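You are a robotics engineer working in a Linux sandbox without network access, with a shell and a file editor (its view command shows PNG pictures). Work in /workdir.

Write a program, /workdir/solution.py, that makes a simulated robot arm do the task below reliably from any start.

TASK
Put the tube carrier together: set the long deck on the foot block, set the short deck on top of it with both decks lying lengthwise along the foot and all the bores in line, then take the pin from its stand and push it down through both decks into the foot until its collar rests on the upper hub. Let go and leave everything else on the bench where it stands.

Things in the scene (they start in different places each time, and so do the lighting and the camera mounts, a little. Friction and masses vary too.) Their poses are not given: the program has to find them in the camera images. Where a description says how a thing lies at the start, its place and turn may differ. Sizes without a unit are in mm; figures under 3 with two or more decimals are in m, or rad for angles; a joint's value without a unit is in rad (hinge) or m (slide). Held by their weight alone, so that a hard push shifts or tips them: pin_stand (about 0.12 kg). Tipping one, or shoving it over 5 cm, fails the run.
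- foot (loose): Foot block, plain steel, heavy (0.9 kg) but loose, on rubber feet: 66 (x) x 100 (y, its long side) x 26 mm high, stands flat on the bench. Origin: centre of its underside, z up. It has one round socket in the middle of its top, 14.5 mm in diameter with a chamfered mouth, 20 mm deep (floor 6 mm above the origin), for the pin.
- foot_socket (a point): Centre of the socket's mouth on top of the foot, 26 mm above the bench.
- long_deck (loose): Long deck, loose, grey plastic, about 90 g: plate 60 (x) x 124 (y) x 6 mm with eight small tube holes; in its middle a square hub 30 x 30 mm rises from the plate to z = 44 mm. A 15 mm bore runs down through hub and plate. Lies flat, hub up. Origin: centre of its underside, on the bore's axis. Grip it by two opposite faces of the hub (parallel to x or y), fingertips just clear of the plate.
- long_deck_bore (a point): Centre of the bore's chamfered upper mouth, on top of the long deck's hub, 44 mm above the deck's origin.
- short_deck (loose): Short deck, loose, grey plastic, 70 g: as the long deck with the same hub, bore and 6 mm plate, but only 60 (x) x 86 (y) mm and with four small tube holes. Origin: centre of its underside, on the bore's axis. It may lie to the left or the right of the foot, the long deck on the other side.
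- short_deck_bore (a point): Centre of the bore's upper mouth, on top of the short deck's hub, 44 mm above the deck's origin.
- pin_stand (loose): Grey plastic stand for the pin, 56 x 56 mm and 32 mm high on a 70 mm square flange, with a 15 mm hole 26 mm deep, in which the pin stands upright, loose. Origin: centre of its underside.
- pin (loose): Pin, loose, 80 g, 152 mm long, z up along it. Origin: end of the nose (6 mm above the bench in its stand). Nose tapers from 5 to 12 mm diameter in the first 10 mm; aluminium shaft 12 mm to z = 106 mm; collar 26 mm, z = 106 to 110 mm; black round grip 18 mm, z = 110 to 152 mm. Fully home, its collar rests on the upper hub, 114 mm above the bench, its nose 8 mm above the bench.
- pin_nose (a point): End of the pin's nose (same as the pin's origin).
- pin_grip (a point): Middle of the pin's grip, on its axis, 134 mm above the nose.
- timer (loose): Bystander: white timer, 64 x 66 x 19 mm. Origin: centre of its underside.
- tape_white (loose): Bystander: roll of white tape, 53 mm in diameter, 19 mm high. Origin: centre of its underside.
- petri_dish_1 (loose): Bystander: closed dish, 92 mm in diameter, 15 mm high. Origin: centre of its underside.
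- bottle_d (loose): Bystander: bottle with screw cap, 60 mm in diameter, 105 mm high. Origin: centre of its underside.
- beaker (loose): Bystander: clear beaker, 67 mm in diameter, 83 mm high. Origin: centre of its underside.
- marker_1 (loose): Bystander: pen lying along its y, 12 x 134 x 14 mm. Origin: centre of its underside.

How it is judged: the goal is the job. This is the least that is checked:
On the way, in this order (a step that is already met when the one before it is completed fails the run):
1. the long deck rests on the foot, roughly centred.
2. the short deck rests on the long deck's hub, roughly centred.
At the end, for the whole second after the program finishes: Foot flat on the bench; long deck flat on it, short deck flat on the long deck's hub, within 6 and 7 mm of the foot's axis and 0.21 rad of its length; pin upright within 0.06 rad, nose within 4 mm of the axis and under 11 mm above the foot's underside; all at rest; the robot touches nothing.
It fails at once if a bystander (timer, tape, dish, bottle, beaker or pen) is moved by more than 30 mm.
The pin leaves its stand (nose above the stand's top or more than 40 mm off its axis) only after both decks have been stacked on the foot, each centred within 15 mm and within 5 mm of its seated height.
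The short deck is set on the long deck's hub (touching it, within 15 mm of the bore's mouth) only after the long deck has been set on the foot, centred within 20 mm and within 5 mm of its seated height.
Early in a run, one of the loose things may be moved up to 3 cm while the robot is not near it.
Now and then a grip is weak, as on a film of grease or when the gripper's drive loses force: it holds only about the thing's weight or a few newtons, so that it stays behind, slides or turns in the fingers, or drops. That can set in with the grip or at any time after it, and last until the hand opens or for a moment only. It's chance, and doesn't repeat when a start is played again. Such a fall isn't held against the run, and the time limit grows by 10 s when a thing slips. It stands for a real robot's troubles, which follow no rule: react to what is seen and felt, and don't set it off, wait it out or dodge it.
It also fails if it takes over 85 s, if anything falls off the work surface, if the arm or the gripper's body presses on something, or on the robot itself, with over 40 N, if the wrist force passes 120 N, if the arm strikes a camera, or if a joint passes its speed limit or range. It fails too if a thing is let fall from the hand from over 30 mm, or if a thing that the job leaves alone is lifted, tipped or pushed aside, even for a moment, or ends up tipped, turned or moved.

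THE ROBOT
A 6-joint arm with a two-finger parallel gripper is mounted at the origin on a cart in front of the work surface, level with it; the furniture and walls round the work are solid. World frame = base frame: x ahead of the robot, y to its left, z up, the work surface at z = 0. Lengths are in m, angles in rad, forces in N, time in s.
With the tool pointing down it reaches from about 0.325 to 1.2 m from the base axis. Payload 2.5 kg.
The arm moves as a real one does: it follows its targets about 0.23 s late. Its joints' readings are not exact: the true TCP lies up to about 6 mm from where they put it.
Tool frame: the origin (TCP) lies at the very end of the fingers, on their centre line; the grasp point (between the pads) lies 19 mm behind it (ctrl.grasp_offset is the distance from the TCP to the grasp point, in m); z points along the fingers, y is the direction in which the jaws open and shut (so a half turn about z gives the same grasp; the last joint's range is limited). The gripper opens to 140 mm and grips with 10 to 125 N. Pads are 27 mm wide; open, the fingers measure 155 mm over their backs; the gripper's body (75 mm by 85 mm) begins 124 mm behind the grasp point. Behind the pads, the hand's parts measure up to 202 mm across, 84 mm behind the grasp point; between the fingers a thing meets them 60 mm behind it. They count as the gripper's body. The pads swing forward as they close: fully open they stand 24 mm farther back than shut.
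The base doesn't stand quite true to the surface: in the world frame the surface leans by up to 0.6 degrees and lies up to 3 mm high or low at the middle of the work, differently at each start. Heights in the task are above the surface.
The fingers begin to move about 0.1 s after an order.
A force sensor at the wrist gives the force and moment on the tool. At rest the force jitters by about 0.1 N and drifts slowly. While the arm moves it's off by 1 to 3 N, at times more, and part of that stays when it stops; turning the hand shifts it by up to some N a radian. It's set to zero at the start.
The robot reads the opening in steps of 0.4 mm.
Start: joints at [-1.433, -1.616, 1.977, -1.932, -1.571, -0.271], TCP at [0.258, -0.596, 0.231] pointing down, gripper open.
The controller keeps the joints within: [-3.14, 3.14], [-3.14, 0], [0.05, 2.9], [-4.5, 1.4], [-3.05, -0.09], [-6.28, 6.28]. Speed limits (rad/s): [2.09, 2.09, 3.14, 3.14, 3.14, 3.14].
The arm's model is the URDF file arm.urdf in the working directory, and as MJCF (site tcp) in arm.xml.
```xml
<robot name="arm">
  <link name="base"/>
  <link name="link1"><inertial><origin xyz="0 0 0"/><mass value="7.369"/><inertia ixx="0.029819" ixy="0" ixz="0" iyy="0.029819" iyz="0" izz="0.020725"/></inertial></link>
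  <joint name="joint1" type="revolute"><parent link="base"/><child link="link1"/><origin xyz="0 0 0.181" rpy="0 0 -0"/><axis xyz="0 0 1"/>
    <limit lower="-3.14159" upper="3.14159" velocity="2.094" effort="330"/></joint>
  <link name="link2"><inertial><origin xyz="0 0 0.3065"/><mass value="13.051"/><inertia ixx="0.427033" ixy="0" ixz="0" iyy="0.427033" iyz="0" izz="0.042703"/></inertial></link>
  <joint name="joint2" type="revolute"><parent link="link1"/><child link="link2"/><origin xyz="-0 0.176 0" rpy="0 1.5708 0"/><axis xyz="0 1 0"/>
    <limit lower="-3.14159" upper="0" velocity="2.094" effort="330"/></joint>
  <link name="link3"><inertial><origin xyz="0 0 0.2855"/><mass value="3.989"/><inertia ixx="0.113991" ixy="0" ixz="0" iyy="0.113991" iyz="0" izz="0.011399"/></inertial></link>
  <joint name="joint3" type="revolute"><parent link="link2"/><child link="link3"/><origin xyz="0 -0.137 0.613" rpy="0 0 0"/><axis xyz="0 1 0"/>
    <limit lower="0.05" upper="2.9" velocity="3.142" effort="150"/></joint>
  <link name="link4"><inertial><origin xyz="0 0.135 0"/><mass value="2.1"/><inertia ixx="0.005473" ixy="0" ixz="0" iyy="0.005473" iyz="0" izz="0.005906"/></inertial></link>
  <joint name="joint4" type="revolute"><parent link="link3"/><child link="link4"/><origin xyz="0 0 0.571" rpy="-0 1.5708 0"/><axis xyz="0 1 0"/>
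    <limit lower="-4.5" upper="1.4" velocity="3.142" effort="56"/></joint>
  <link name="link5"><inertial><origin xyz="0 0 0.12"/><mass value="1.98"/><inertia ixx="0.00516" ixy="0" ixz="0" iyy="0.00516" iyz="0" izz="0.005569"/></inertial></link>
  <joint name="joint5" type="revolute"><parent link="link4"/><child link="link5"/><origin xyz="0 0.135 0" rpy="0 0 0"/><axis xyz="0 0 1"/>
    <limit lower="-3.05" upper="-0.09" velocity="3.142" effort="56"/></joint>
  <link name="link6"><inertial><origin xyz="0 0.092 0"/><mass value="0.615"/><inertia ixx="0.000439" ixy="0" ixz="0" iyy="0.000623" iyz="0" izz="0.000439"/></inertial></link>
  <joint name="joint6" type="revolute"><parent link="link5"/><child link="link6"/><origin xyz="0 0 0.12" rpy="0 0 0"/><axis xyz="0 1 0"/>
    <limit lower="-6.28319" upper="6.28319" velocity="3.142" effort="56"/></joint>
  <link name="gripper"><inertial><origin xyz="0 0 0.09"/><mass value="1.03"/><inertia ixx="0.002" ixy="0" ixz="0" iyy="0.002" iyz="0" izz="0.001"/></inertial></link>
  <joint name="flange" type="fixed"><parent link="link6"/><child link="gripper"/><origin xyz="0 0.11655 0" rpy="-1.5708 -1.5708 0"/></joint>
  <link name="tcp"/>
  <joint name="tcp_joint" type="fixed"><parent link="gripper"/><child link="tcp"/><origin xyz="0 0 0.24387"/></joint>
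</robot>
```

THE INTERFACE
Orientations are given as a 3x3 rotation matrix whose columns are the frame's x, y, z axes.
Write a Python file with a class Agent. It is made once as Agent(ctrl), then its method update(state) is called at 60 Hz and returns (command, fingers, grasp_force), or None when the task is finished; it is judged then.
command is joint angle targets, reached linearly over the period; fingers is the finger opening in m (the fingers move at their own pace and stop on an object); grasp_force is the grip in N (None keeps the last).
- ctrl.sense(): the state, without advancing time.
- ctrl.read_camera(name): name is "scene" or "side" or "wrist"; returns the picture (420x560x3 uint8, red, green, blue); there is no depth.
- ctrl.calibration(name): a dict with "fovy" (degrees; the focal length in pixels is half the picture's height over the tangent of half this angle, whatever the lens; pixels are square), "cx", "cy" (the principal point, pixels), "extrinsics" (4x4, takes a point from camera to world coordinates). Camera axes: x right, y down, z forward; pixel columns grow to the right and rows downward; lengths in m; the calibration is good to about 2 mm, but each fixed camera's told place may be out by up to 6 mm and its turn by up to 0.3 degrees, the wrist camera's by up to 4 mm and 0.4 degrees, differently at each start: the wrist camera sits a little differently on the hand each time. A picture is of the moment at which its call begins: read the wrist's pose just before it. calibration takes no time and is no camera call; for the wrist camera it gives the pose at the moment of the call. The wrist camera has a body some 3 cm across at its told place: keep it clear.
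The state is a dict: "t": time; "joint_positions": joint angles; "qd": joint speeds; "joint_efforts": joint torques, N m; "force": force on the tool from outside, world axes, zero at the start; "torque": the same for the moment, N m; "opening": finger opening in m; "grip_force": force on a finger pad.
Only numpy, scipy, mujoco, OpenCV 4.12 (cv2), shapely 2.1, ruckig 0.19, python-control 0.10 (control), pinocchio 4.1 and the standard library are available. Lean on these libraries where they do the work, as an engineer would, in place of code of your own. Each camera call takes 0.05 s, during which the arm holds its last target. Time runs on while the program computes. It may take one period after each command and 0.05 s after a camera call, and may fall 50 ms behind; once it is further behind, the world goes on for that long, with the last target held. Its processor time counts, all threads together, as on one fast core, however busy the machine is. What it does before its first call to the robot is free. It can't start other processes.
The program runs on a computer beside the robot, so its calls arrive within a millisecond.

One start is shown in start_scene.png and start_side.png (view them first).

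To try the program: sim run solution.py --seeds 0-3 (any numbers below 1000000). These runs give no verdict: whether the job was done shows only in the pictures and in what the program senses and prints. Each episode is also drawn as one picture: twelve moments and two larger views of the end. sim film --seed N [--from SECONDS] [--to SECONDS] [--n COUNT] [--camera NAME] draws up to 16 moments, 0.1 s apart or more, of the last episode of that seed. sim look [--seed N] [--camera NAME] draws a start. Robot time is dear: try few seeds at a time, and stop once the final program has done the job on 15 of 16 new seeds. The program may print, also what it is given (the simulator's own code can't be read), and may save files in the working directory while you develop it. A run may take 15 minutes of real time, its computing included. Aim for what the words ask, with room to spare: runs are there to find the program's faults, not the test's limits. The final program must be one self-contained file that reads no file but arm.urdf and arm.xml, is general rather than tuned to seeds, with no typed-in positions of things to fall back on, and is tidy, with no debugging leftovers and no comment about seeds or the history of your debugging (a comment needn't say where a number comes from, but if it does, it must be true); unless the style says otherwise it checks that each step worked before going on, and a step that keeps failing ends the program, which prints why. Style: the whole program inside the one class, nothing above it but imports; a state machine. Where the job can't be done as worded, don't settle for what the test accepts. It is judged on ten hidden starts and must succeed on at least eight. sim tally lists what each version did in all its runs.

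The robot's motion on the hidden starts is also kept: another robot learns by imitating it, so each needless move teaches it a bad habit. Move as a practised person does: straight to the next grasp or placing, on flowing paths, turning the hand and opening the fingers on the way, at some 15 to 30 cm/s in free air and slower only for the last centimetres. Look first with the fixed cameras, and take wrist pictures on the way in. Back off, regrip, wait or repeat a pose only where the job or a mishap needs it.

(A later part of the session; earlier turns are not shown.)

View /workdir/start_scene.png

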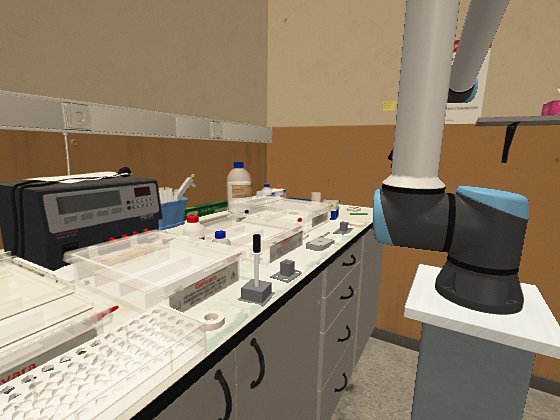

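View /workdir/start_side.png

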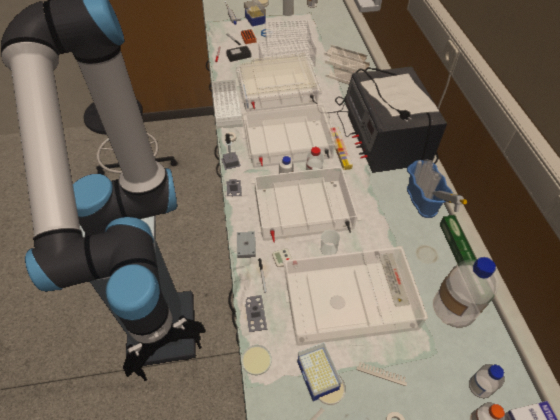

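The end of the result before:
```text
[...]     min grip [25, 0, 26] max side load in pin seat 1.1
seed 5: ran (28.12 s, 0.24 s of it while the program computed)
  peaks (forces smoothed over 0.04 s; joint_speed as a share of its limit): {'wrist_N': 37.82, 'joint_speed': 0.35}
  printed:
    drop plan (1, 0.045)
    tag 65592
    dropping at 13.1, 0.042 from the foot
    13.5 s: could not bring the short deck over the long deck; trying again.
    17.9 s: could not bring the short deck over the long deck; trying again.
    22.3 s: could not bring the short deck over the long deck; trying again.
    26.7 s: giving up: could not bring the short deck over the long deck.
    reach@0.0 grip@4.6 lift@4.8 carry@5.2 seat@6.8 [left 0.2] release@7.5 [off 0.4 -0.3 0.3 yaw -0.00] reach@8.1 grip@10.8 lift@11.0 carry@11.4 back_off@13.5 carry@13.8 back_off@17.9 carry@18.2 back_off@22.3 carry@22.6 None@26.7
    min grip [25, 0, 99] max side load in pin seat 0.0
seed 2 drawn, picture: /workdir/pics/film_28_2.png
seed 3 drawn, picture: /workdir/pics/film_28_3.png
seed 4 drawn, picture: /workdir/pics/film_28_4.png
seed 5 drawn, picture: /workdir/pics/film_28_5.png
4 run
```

```bash
cd /workdir; cat > dev/tr.py <<'E'
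import pickle,numpy as np,sys
tag,a,b=sys.argv[1],float(sys.argv[2]),float(sys.argv[3]); k=int(sys.argv[4]) if len(sys.argv)>4 else 3
log,pics=pickle.load(open('/workdir/data/run_%s.pkl'%tag,'rb'))
for l in log[::k]:
    if a<l['st']['t']<b: print('%.2f'%l['st']['t'],l['state'],'%.1f %.1f'%(l['st']['grip_force'],l['st']['opening']*1e3),np.round(l['load'],1),np.round(l['tool'][:3]*1e3,1),round(l['cmd'][2]*1e3,1))
E
python dev/tr.py 31114 2.9 4; python dev/tr.py 31114 5.9 7;python dev/tr.py 31114 21.5 26.2 6; python dev/show.py 31114 19 28| cut -c1-330;  cp /tmp/a.png /tmp/c.png; python dev/tr.py 22698 9.2 12.2 5;  python dev/show.py 22698 9 12.2| cut -c1-200; python dev/tr.py 65592 13 14.2; python dev/show.py 65592 12.5 15.5 | cut -c1-300
```

View /tmp/a.png

View /tmp/c.png

```text
2.93 grip 4.2 29.7 [1.6 4.1 1.1] [ 500.5 -403.5   14.4] 14.2
3.03 lift 25.2 29.0 [-0.2  1.   3.8] [ 500.6 -403.7   14.4] 14.6
3.08 lift 25.2 29.0 [-1.5  1.7  5.5] [ 500.6 -403.7   14.4] 17.0
3.13 lift 24.6 29.0 [-0.4  0.2  1.3] [ 500.6 -403.7   14.5] 20.6
3.18 lift 12.9 29.7 [-0.1  0.1 -1.4] [ 500.4 -403.5   14.7] 25.9
3.23 lift 4.1 29.7 [-0.2 -0.7 -1.3] [ 500.4 -403.4   15.8] 32.1
3.28 lift 3.3 29.7 [ 0.1 -0.4 -1.2] [ 500.3 -403.4   17.8] 38.7
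3.33 lift 3.0 29.7 [ 0.2 -0.8 -1. ] [ 500.3 -403.4   20.9] 20.9
3.38 lift 2.8 29.7 [-0.6 -0.4 -1. ] [ 500.4 -403.4   25.1] 20.7
3.43 lift 2.6 29.7 [-0.5  0.4  2.5] [ 500.7 -403.8   28.2] 19.7
3.48 lift 2.7 29.7 [-0.1 -0.   1.4] [ 500.9 -404.    27.7] 17.9
3.53 lift 2.8 29.7 [-0.4 -0.3  0.5] [ 500.7 -403.9   25.9] 16.0
3.58 lift 2.9 29.7 [-0.8 -0.2  0.4] [ 500.6 -403.8   23.8] 14.7
3.63 lift 3.0 29.7 [-0.1 -0.6 -0.1] [ 500.6 -403.7   21.7] 14.2
3.68 lift 3.1 29.7 [ 0.1 -0.6  0.3] [ 500.5 -403.7   19.7] 14.2
3.73 lift 3.3 29.7 [ 0.  -0.6  0.3] [ 500.5 -403.6   18.1] 14.2
3.78 lift 3.4 29.7 [ 0.  -0.4  0.3] [ 500.5 -403.6   16.8] 14.2
3.83 recover 3.4 29.7 [ 0.2 -0.2  0.1] [ 500.5 -403.6   15.9] 16.1
3.88 recover 3.5 29.7 [-0.2 -0.2 -0.1] [ 500.5 -403.6   15.3] 16.1
3.93 recover 0.0 32.0 [-0.   0.1 -0.1] [ 500.5 -403.6   15.2] 16.1
5.93 carry 24.6 29.0 [-0.9  1.   0.1] [ 479.  -231.7   58.5] 58.4
5.98 carry 24.6 29.0 [-0.4  0.9 -0.1] [ 478.7 -218.1   58.5] 58.4
6.03 carry 24.6 29.0 [-0.7 -0.  -0.5] [ 478.4 -204.7   58.5] 58.4
6.13 carry 24.6 29.0 [ 0.5  0.4 -0.2] [ 477.3 -180.3   58.5] 58.5
6.18 carry 24.6 29.0 [ 0.1 -0.6 -0.2] [ 476.9 -170.7   58.4] 58.5
6.23 carry 0.0 32.0 [-1.2  0.2  0.7] [ 476.7 -161.7   58.6] 58.4
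6.28 carry 0.0 32.0 [-1.  0.  1.] [ 476.4 -153.7   58.6] 57.6
6.33 carry 0.5 32.0 [-0.8  0.6  0.3] [ 476.2 -147.1   58.5] 54.9
6.43 carry 25.9 28.6 [-0.  -3.7  8.4] [ 476.4 -139.2   58.6] 49.6
6.48 back_off 27.0 28.6 [-3.  -8.3 19.1] [ 476.7 -137.2   58.4] 58.5
6.53 back_off 28.3 28.6 [ -8.7 -13.7  34.5] [ 477.3 -136.8   57.9] 59.0
6.58 back_off 28.0 28.6 [-10.4 -11.9  34.8] [ 477.6 -137.    57.8] 60.4
6.63 back_off 26.3 28.6 [-3.8 -7.9 19.2] [ 477.5 -137.1   58. ] 63.2
6.68 back_off 25.4 28.6 [ 0.5 -1.7  4.9] [ 477.2 -136.8   58.2] 66.6
6.73 back_off 25.3 28.6 [ 0.2  0.3 -0.4] [ 476.6 -136.6   58.8] 70.1
6.78 back_off 25.3 28.6 [ 0.5  0.4 -1.1] [ 476.4 -136.8   60.3] 73.1
6.83 back_off 25.3 28.6 [-0.1  0.1 -1. ] [ 476.4 -137.    62.6] 74.9
6.88 back_off 25.3 28.6 [ 0.1  0.  -1.2] [ 476.4 -137.3   65.2] 75.6
6.93 carry 25.3 28.6 [ 0.6  0.  -0.4] [ 476.5 -137.4   67.9] 75.6
21.53 carry 28.8 16.2 [-0.5  0.7 -0. ] [481.9 -36.6 254.6] 254.0
21.68 carry 28.9 16.2 [-0.1 -1.5  0.8] [481.5 -74.8 254.1] 254.1
21.78 carry 28.9 16.2 [ 0.4 -0.4 -0.2] [481.2 -95.1 254. ] 254.1
21.93 carry 28.9 16.2 [ 0.2 -1.4  0.3] [ 480.8 -117.3  254. ] 250.6
22.03 carry 28.9 16.2 [-0.1 -0.3 -0.4] [ 480.6 -124.4  253.3] 244.4
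22.13 carry 28.9 16.2 [ 0.1 -0.8 -0.2] [ 480.4 -127.8  250.2] 242.1
22.28 seat 28.9 16.2 [-0.3  0.3 -0.2] [ 480.2 -129.5  244.9] 241.0
22.38 seat 28.9 16.2 [-0.4  0.4 -0.1] [ 480.1 -129.9  243. ] 235.1
22.48 seat 28.9 16.2 [-0.5 -0.1  1.1] [ 480.2 -130.1  240.6] 225.5
22.58 seat 28.9 16.2 [ 0.2 -0.4  0.8] [ 480.2 -130.3  235.3] 215.5
22.68 seat 28.9 16.2 [ 0.2 -0.4  0.9] [ 480.2 -130.3  227.5] 205.5
22.78 seat 28.9 16.2 [ 0.7  0.5 -0.3] [ 480.2 -130.3  218.4] 195.5
22.88 seat 28.9 16.2 [-0.3 -0.  -0.6] [ 480.2 -130.3  208.8] 185.5
22.98 seat 28.9 16.2 [0.3 0.  0. ] [ 480.2 -130.3  199. ] 175.5
23.08 back_off 32.5 16.2 [-1.4  1.8 26.9] [ 480.6 -130.6  189.6] 190.7
23.23 back_off 31.2 16.2 [ 0.1  0.3 -1.3] [ 480.2 -130.4  184.4] 194.5
23.33 back_off 31.1 16.2 [ 0.8 -0.5 -0.6] [ 480.2 -130.3  188.2] 203.2
23.43 back_off 31.1 16.2 [ 0.7 -0.1 -0.9] [ 480.1 -130.3  193.6] 213.2
23.53 back_off 31.1 16.2 [ 0.2 -0.  -0.6] [ 480.2 -130.3  201.1] 223.2
23.63 back_off 31.1 16.2 [0.3 0.  0. ] [ 480.2 -130.3  210.1] 233.2
23.73 back_off 31.1 16.2 [-0.1 -0.  -0.1] [ 480.3 -130.4  219.6] 243.2
23.83 back_off 31.1 16.2 [ 0.2  1.  -0.2] [ 480.3 -130.4  229.4] 251.0
23.93 back_off 31.1 16.2 [0.3 0.6 0.8] [ 480.3 -130.4  239. ] 253.4
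24.03 carry 31.1 16.2 [0.5 0.4 0.4] [ 480.4 -130.4  246.3] 253.4
24.18 carry 31.1 16.2 [-0.3 -0.1 -0.1] [ 480.3 -130.4  251.4] 249.9
24.28 carry 31.1 16.2 [-0.1  0.1  0.3] [ 479.8 -130.2  251.8] 242.9
24.43 carry 31.1 16.2 [-0.8 -0.4  0.1] [ 478.8 -130.   246.9] 234.6
24.53 carry 31.1 16.2 [-0.4 -0.1  0.4] [ 478.5 -129.9  242.1] 233.9
24.63 carry 31.1 16.2 [ 0.1 -0.1 -0.2] [ 478.1 -129.7  237.7] 233.9
24.78 carry 31.1 16.2 [ 0.1 -0.2 -0.3] [ 478.  -129.7  234.9] 232.6
24.88 carry 31.1 16.2 [-0.1  0.  -0.1] [ 477.9 -129.7  234. ] 232.3
25.03 carry 31.1 16.2 [0.1 0.3 0. ] [ 477.6 -129.6  232.8] 231.7
25.13 carry 31.1 16.2 [-0.   0.3 -0.1] [ 477.5 -129.5  232.4] 230.9
25.23 carry 31.6 16.2 [1.  0.4 3.7] [ 477.5 -129.6  232. ] 230.9
25.38 carry 31.9 16.2 [1.7 0.3 7.5] [ 477.6 -129.8  231.8] 230.3
25.48 carry 32.2 16.2 [ 1.7  0.2 10.4] [ 477.6 -129.8  231.7] 230.3
25.63 carry 32.3 16.2 [ 1.6  0.1 12. ] [ 477.5 -129.9  231.5] 230.2
25.73 carry 32.3 16.2 [ 1.1 -0.  12.7] [ 477.4 -129.9  231.4] 230.2
25.88 back_off 32.3 16.2 [ 1.   0.1 12.8] [ 477.2 -129.9  231.4] 231.6
25.98 back_off 32.1 16.2 [0.9 0.  8.7] [ 477.3 -130.   231.6] 235.5
26.08 back_off 31.2 16.2 [-0.2  0.2 -0. ] [ 477.2 -129.9  232.5] 240.1
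19.1 | H:pin 0.85 [   1.5   -0.6 -121. ] [ 0.1 -0.4 -0. ] 
19.4 | H:pin 1.00 [   1.1   -0.6 -121.7] [ 0.1 -0.3 -0. ] 
19.8 | H:pin 1.00 [   1.    -0.6 -121.8] [ 0.1 -0.2 -0. ] 
20.1 | H:pin 1.00 [   1.    -0.6 -121.9] [ 0.1 -0.2 -0. ] 
20.4 | H:pin 1.00 [   1.    -0.6 -122. ] [ 0.1 -0.2 -0. ] 
20.7 | H:pin 1.00 [   1.    -0.6 -121.9] [ 0.1 -0.2 -0. ] 
21.0 | H:pin 1.00 [   1.    -0.6 -121.9] [ 0.1 -0.2 -0. ] 
21.3 | H:pin 1.00 [   0.9   -0.6 -122. ] [ 0.1 -0.2 -0. ] | short deck 0.88 [ 481.  -130.4   70.6] [ 0.  -0.1  2.4] | short deck 0.88 [ 481.  -130.4   70.7] [ 0.  -0.   2.5] 
21.6 | H:pin 1.00 [   0.9   -0.6 -122. ] [ 0.1 -0.2 -0. ] | short deck 0.90 [ 481.1 -130.5   71.8] [ 0.  -0.1  2.4] | short deck 0.89 [ 481.  -130.7   71. ] [ 0.  -0.1  2.4] 
21.9 | H:pin 0.98 [   1.2   -0.6 -121.8] [ 0.1 -0.3 -0. ] | short deck 0.84 [ 480.6 -131.2   69.8] [ 0.  -0.1  2.6] | short deck 0.84 [ 480.6 -131.1   70. ] [ 0.  -0.1  2.5] 
22.2 | H:pin 0.85 [   2.3   -0.7 -121.1] [ 0.1 -0.8 -0. ] | short deck 0.77 [ 480.5 -131.1   69.2] [ 0.  -0.1  2.5] | short deck 0.76 [ 480.6 -131.1   69.8] [ 0.  -0.1  2.5] 
23.1 | H:pin 0.67 [   1.5   -0.7 -120.6] [ 0.1 -0.4 -0. ] | H:pin 0.70 [  -4.2   -0.7 -123.9] [ 0.1  2.  -0. ] 
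24.0 | H:pin 0.49 [   2.5   -0.4 -116.9] [ 0.2 -0.9 -0. ] | H:pin 0.66 [   8.7   -0.5 -113.9] [ 0.2 -3.6 -0. ] | short deck 0.24 [ 502.5 -156.6   69. ] [ 0.  -0.1  3.2] | short deck 0.73 [ 479.5 -130.4   70.1] [ 0.  -0.1  2.6] 
24.3 | H:pin 0.78 [   9.3   -0.6 -112.2] [ 0.1 -3.9 -0. ] | H:pin 0.67 [   5.8   -0.5 -114.4] [ 0.1 -2.3 -0. ] | short deck 0.16 [ 502.7 -162.2   69.8] [ 0.  -0.1  1.9] | short deck 0.74 [ 479.5 -130.4   69.9] [ 0.  -0.1  2.8] 
24.6 | H:pin 0.59 [  11.    -0.7 -111.6] [ 0.1 -4.6 -0. ] | H:pin 0.18 [   9.7   -0.7 -118.5] [ 0.1 -4.  -0. ] | short deck 0.76 [ 479.4 -130.4   69.7] [ 0.1 -0.2  3.1] | short deck 0.75 [ 479.4 -130.4   69.8] [ 0.  -0.1  3. ] 
24.9 | H:pin 0.73 [  14.5   -0.9 -109.8] [-0.  -6.2 -0. ] | H:pin 0.54 [   5.5   -0.5 -114.6] [ 0.1 -2.2 -0. ] | short deck 0.70 [ 479.2 -130.4   68.7] [ 0.  -0.2  3. ] | short deck 0.70 [ 479.4 -130.5   69.3] [ 0.  -0.2  3. ] 
25.2 | H:pin 0.74 [  16.5   -1.1 -109. ] [-0.1 -7.1 -0. ] | H:pin 0.35 [  17.1   -0.6 -117.9] [ 0.1 -7.2 -0. ] | short deck 0.71 [ 479.1 -130.4   68.8] [ 0.  -0.2  2.9] | short deck 0.72 [ 479.2 -130.4   69.3] [ 0.  -0.2  3. ] 
25.6 | H:pin 0.72 [  16.2   -1.2 -108.8] [-0.1 -7.  -0. ] | H:pin 0.37 [  16.2   -0.6 -117.3] [ 0.1 -6.8 -0. ] | short deck 0.70 [ 478.7 -130.4   69.2] [ 0.  -0.2  3. ] | short deck 0.69 [ 478.8 -130.4   69.5] [ 0.  -0.2  3. ] 
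25.8 | H:pin 0.66 [  15.7   -1.2 -108.2] [-0.1 -6.8 -0. ] | H:pin 0.29 [  14.5   -0.4 -116.9] [ 0.2 -6.1  0. ] 
26.1 | H:pin 0.51 [  17.1   -1.4 -108.5] [-0.2 -7.4 -0. ] | H:pin 0.49 [  -2.1    0.3 -118.2] [ 0.4  1.3 -0. ] | short deck 0.41 [ 484.8 -130.7   78.8] [ 0.  -0.2 -1.5] | short deck 0.51 [ 479.7 -130.4   70.5] [ 0.  -0.2  2.9] 
26.4 | H:pin 0.45 [  15.6   -1.2 -108.9] [-0.1 -6.7 -0. ] | H:pin 0.76 [  -1.3    0.2 -117.3] [ 0.4  0.7 -0. ] | short deck 0.84 [ 478.8 -130.4   69.6] [ 0.  -0.2  3. ] | short deck 0.84 [ 478.9 -130.5   69.8] [ 0.  -0.2  3. ] 
26.7 | H:pin 0.84 [  -1.4    0.5 -117.3] [ 0.5  0.8 -0. ] | short deck 0.86 [ 479.1 -130.4   70.4] [ 0.  -0.3  3. ] | short deck 0.85 [ 479.  -130.4   70.2] [ 0.  -0.2  3. ] 
27.0 | H:pin 0.90 [  -1.5    0.5 -117.5] [ 0.5  0.8 -0. ] | short deck 0.75 [ 478.4 -130.4   68.8] [ 0.1 -0.2  3. ] | short deck 0.75 [ 478.5 -130.4   69.3] [ 0.  -0.2  3. ] 
9.22 grip 0.0 51.9 [-0.  -0.   0.4] [469.7 212.2  17.2] 16.7
9.30 grip 0.0 33.8 [ 0.1 -0.2  0. ] [469.8 212.3  16.9] 16.7
9.43 lift 25.8 29.3 [-3.3 -0.6  7.9] [469.9 212.3  16.9] 18.0
9.52 lift 24.9 29.3 [-1.5 -0.7  3.9] [469.9 212.3  17. ] 23.1
9.60 lift 13.1 29.7 [-0.1 -0.3 -0.9] [469.7 212.3  17.8] 33.2
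9.68 lift 10.1 29.7 [ 0.  -0.3 -0.9] [469.5 212.2  21.3] 47.6
9.77 lift 10.0 29.7 [-0.3 -0.2 -0.8] [469.5 212.2  28.3] 25.0
9.85 lift 10.0 29.7 [ 0.4 -0.4  2.3] [470.6 212.4  34.3] 23.2
9.93 lift 10.0 29.7 [-0.1 -0.7 -0.2] [470.2 212.3  31.2] 19.6
10.02 lift 10.0 29.7 [-0.3 -0.7 -0.6] [469.9 212.3  27. ] 17.0
10.10 lift 10.0 29.7 [-0.5  0.2 -1.1] [469.7 212.3  23.1] 16.7
10.18 lift 10.0 29.7 [-0.1  0.2 -0.7] [469.7 212.3  20.1] 16.7
10.27 recover 10.0 29.7 [ 0.1  0.4 -0.8] [469.7 212.2  18.3] 18.6
10.35 recover 10.0 29.7 [-0.1 -0.  -0.9] [469.6 212.3  17.6] 18.6
10.48 reach 0.0 51.9 [-0.1 -0.1  0.3] [469.7 212.3  18.1] 17.6
10.57 reach 0.0 51.9 [0.  0.1 0.5] [469.7 212.2  18.3] 16.7
10.65 grip 0.0 51.9 [-0.2 -0.1  0.2] [469.8 212.2  17.9] 16.7
10.73 grip 0.0 46.2 [ 0.1 -0.3  0. ] [469.7 212.2  17.3] 16.7
10.82 lift 24.8 29.3 [1.5 0.4 2.5] [469.8 212.2  17.1] 16.7
10.95 lift 26.3 29.3 [-6.6 -1.  14.3] [470.  212.2  17.1] 19.5
11.03 lift 24.8 29.3 [-0.1  0.1  0.4] [469.8 212.2  17.2] 26.6
11.12 lift 17.0 29.3 [-0.3  0.2 -0.9] [469.6 212.2  18.9] 38.5
11.20 lift 14.5 29.7 [ 0.  -0.4 -1.6] [469.5 212.2  23.7] 54.1
11.28 lift 14.4 29.7 [-0.1 -0.2 -1.1] [469.5 212.2  32.2] 70.7
11.37 lift 14.4 29.7 [-1.9 -0.1  0.5] [469.8 212.2  44. ] 33.9
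11.45 lift 14.4 29.7 [0.7 0.6 1.3] [470.9 212.3  45.8] 30.8
11.53 lift 14.4 29.7 [ 0.3  0.5 -1.2] [470.2 212.3  40.4] 25.9
11.62 lift 14.4 29.7 [-0.3  0.1 -0.8] [469.9 212.2  35.2] 21.0
11.70 lift 14.4 29.7 [ 0.3  0.2 -0.8] [469.8 212.2  30.2] 17.4
11.78 lift 14.4 29.7 [ 0.3 -0.1 -0.6] [469.8 212.2  25.3] 16.7
11.87 lift 14.4 29.7 [-0.1 -0.4 -0.2] [469.7 212.2  21.4] 16.7
11.95 lift 14.4 29.7 [-0.2 -0.2  0.1] [469.6 212.2  19. ] 16.7
12.03 recover 14.4 29.7 [ 0.3 -0.3 -0.1] [469.6 212.2  17.8] 18.4
12.12 reach 0.0 35.3 [ 0.2 -0.   0.2] [469.6 212.2  17.5] 18.4
9.3 | H:short deck 0.98 [  0.   -1.  -14.3] [0.  0.2 0.3] 
10.4 | short deck 0.99 [469.6 211.2   2.6] [-0.1  0.  -9.1] | short deck 1.00 [469.6 211.2   2.7] [-0.1  0.  -9.3] 
10.8 | H:short deck 1.00 [ -0.2  -0.9 -14.6] [ 0.   0.1 -0. ] 
12.1 | short deck 1.00 [469.3 211.2   2.5] [-0.   0.  -9.1] | short deck 0.98 [469.3 211.2   2.5] [-0.   0.  -9.2] 
13.03 carry 9.9 29.7 [-1.3  0.8 -0.4] [495.6 -55.2 103.7] 103.8
13.08 carry 9.9 29.7 [-0.2  0.9 -0.3] [495.5 -44.5 103.7] 103.8
13.13 carry 9.9 29.7 [-0.5  1.5 -1.2] [495.4 -34.5 103.7] 103.8
13.18 carry 9.9 29.7 [-0.7  1.2 -1.5] [495.3 -25.  103.7] 103.6
13.23 carry 0.0 31.2 [-0.9  1.3 -1.1] [495.2 -16.8 103.7] 102.9
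13.33 carry 0.0 32.0 [-0.2  1.4  0.3] [495.   -5.2 103.6] 98.7
13.38 carry 0.2 32.0 [-0.4  0.4  1. ] [494.9  -1.7 103.4] 96.2
13.43 carry 2.6 29.7 [-0.3 -1.4  2.5] [495.    0.6 102.8] 94.3
13.48 back_off 26.6 28.6 [ -6.4 -11.1  25.1] [495.6   1.2 102.2] 102.4
13.53 back_off 27.7 28.6 [ -7.7 -14.5  36.1] [496.4   1.5 101.5] 102.9
13.58 back_off 27.0 28.6 [ -7.9 -13.5  33.3] [496.8   1.3 101.5] 104.3
13.63 back_off 25.4 28.6 [-3.  -8.6 17.4] [496.5   1.3 101.7] 106.6
13.68 back_off 24.7 28.6 [ 0.4 -2.6  4.8] [496.1   1.7 102. ] 109.0
13.73 back_off 24.6 28.6 [-0.1 -0.8 -0.3] [495.4   1.8 102.5] 111.1
13.78 back_off 24.6 28.6 [-0.  -0.4 -0.3] [495.2   1.7 103.9] 112.2
13.88 carry 24.6 28.6 [-0.2 -0.3  0.1] [495.3   1.4 107.4] 112.4
13.93 carry 24.6 28.6 [ 0.3 -0.2  0.3] [495.4   1.3 109. ] 112.9
13.98 carry 24.6 28.6 [ 0.3 -0.3  0.1] [495.4   1.3 110.1] 114.1
14.03 carry 24.6 28.6 [ 0.2 -0.2 -0.1] [495.3   1.7 110.9] 115.6
14.08 carry 24.6 28.6 [-0.1 -0.3 -0.7] [495.3   2.3 111.8] 116.8
14.18 carry 24.6 28.6 [-0.5  0.4 -0. ] [495.1   3.7 113.7] 117.3
12.6 | H:short deck 0.96 [ -0.2  -1.9 -14.7] [ 0.1  0.1 -0. ] | long deck 0.82 [494.8   2.8  27.1] [ 0.1 -0.1  2.3] | long deck 0.82 [494.7   2.9  27. ] [ 0.1 -0.   2.4] 
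12.9 | H:short deck 0.90 [ -0.1  -1.9 -14.8] [ 0.   0.1 -0.1] | long deck 0.92 [495.1   2.7  28.9] [ 0.1 -0.1  2.5] | long deck 0.92 [495.    2.8  28.5] [ 0.1 -0.1  2.5] 
13.2 | H:short deck 0.92 [  0.3  -1.7 -19.4] [ 0.1 -0.5 -0.1] | long deck 0.00 [499.8   3.8  27. ] [ 0.1 -0.1  1.7] | long deck 0.00 [494.7   3.3  26.9] [ 0.1 -0.1  2.5] 
13.8 | H:short deck 0.35 [  0.4  -1.7 -19.2] [ 0.1 -0.8 -0.1] | H:short deck 0.84 [ -1.   -2.  -28.3] [ 0.  1. -0.] | long deck 0.00 [499.7   3.9  26.8] [ 0.1 -0.1  1.9] | long deck 0.00 [494.7   3.3  26.9] [ 0.1 -0.1  2.5] 
14.1 | H:short deck 0.86 [ -1.1  -2.  -28.4] [ 0.   1.1 -0.1] | long deck 0.00 [499.5   4.   26.7] [ 0.1 -0.1  2.3] | long deck 0.00 [494.7   3.3  26.9] [ 0.1 -0.1  2.5] 
14.4 | H:short deck 0.84 [ -1.1  -2.  -28.4] [ 0.   1.  -0.1] | long deck 0.00 [499.2   4.   26.9] [ 0.1 -0.1  2.3] | long deck 0.00 [494.7   3.3  26.9] [ 0.1 -0.1  2.5] 
14.7 | H:short deck 0.84 [ -1.1  -2.  -28.5] [ 0.   1.  -0.1] | long deck 0.00 [499.2   4.   26.9] [ 0.1 -0.1  2.3] | long deck 0.00 [494.7   3.3  26.9] [ 0.1 -0.1  2.5] 
15.0 | H:short deck 0.85 [ -1.1  -2.  -28.5] [ 0.   1.  -0.1] | long deck 0.00 [499.2   4.   26.9] [ 0.1 -0.1  2.3] | long deck 0.00 [494.7   3.3  26.9] [ 0.1 -0.1  2.5] 
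15.3 | H:short deck 0.85 [ -1.1  -2.  -28.5] [ 0.   1.  -0.1] | long deck 0.00 [499.2   4.   27. ] [ 0.1 -0.1  2.3] | long deck 0.00 [494.7   3.3  26.9] [ 0.1 -0.1  2.5] 
/workdir/dev/show.py:18: UserWarning: Tight layout not applied. tight_layout cannot make Axes height small enough to accommodate all Axes decorations.
  plt.tight_layout(); plt.savefig('/tmp/b.png',dpi=90)
```

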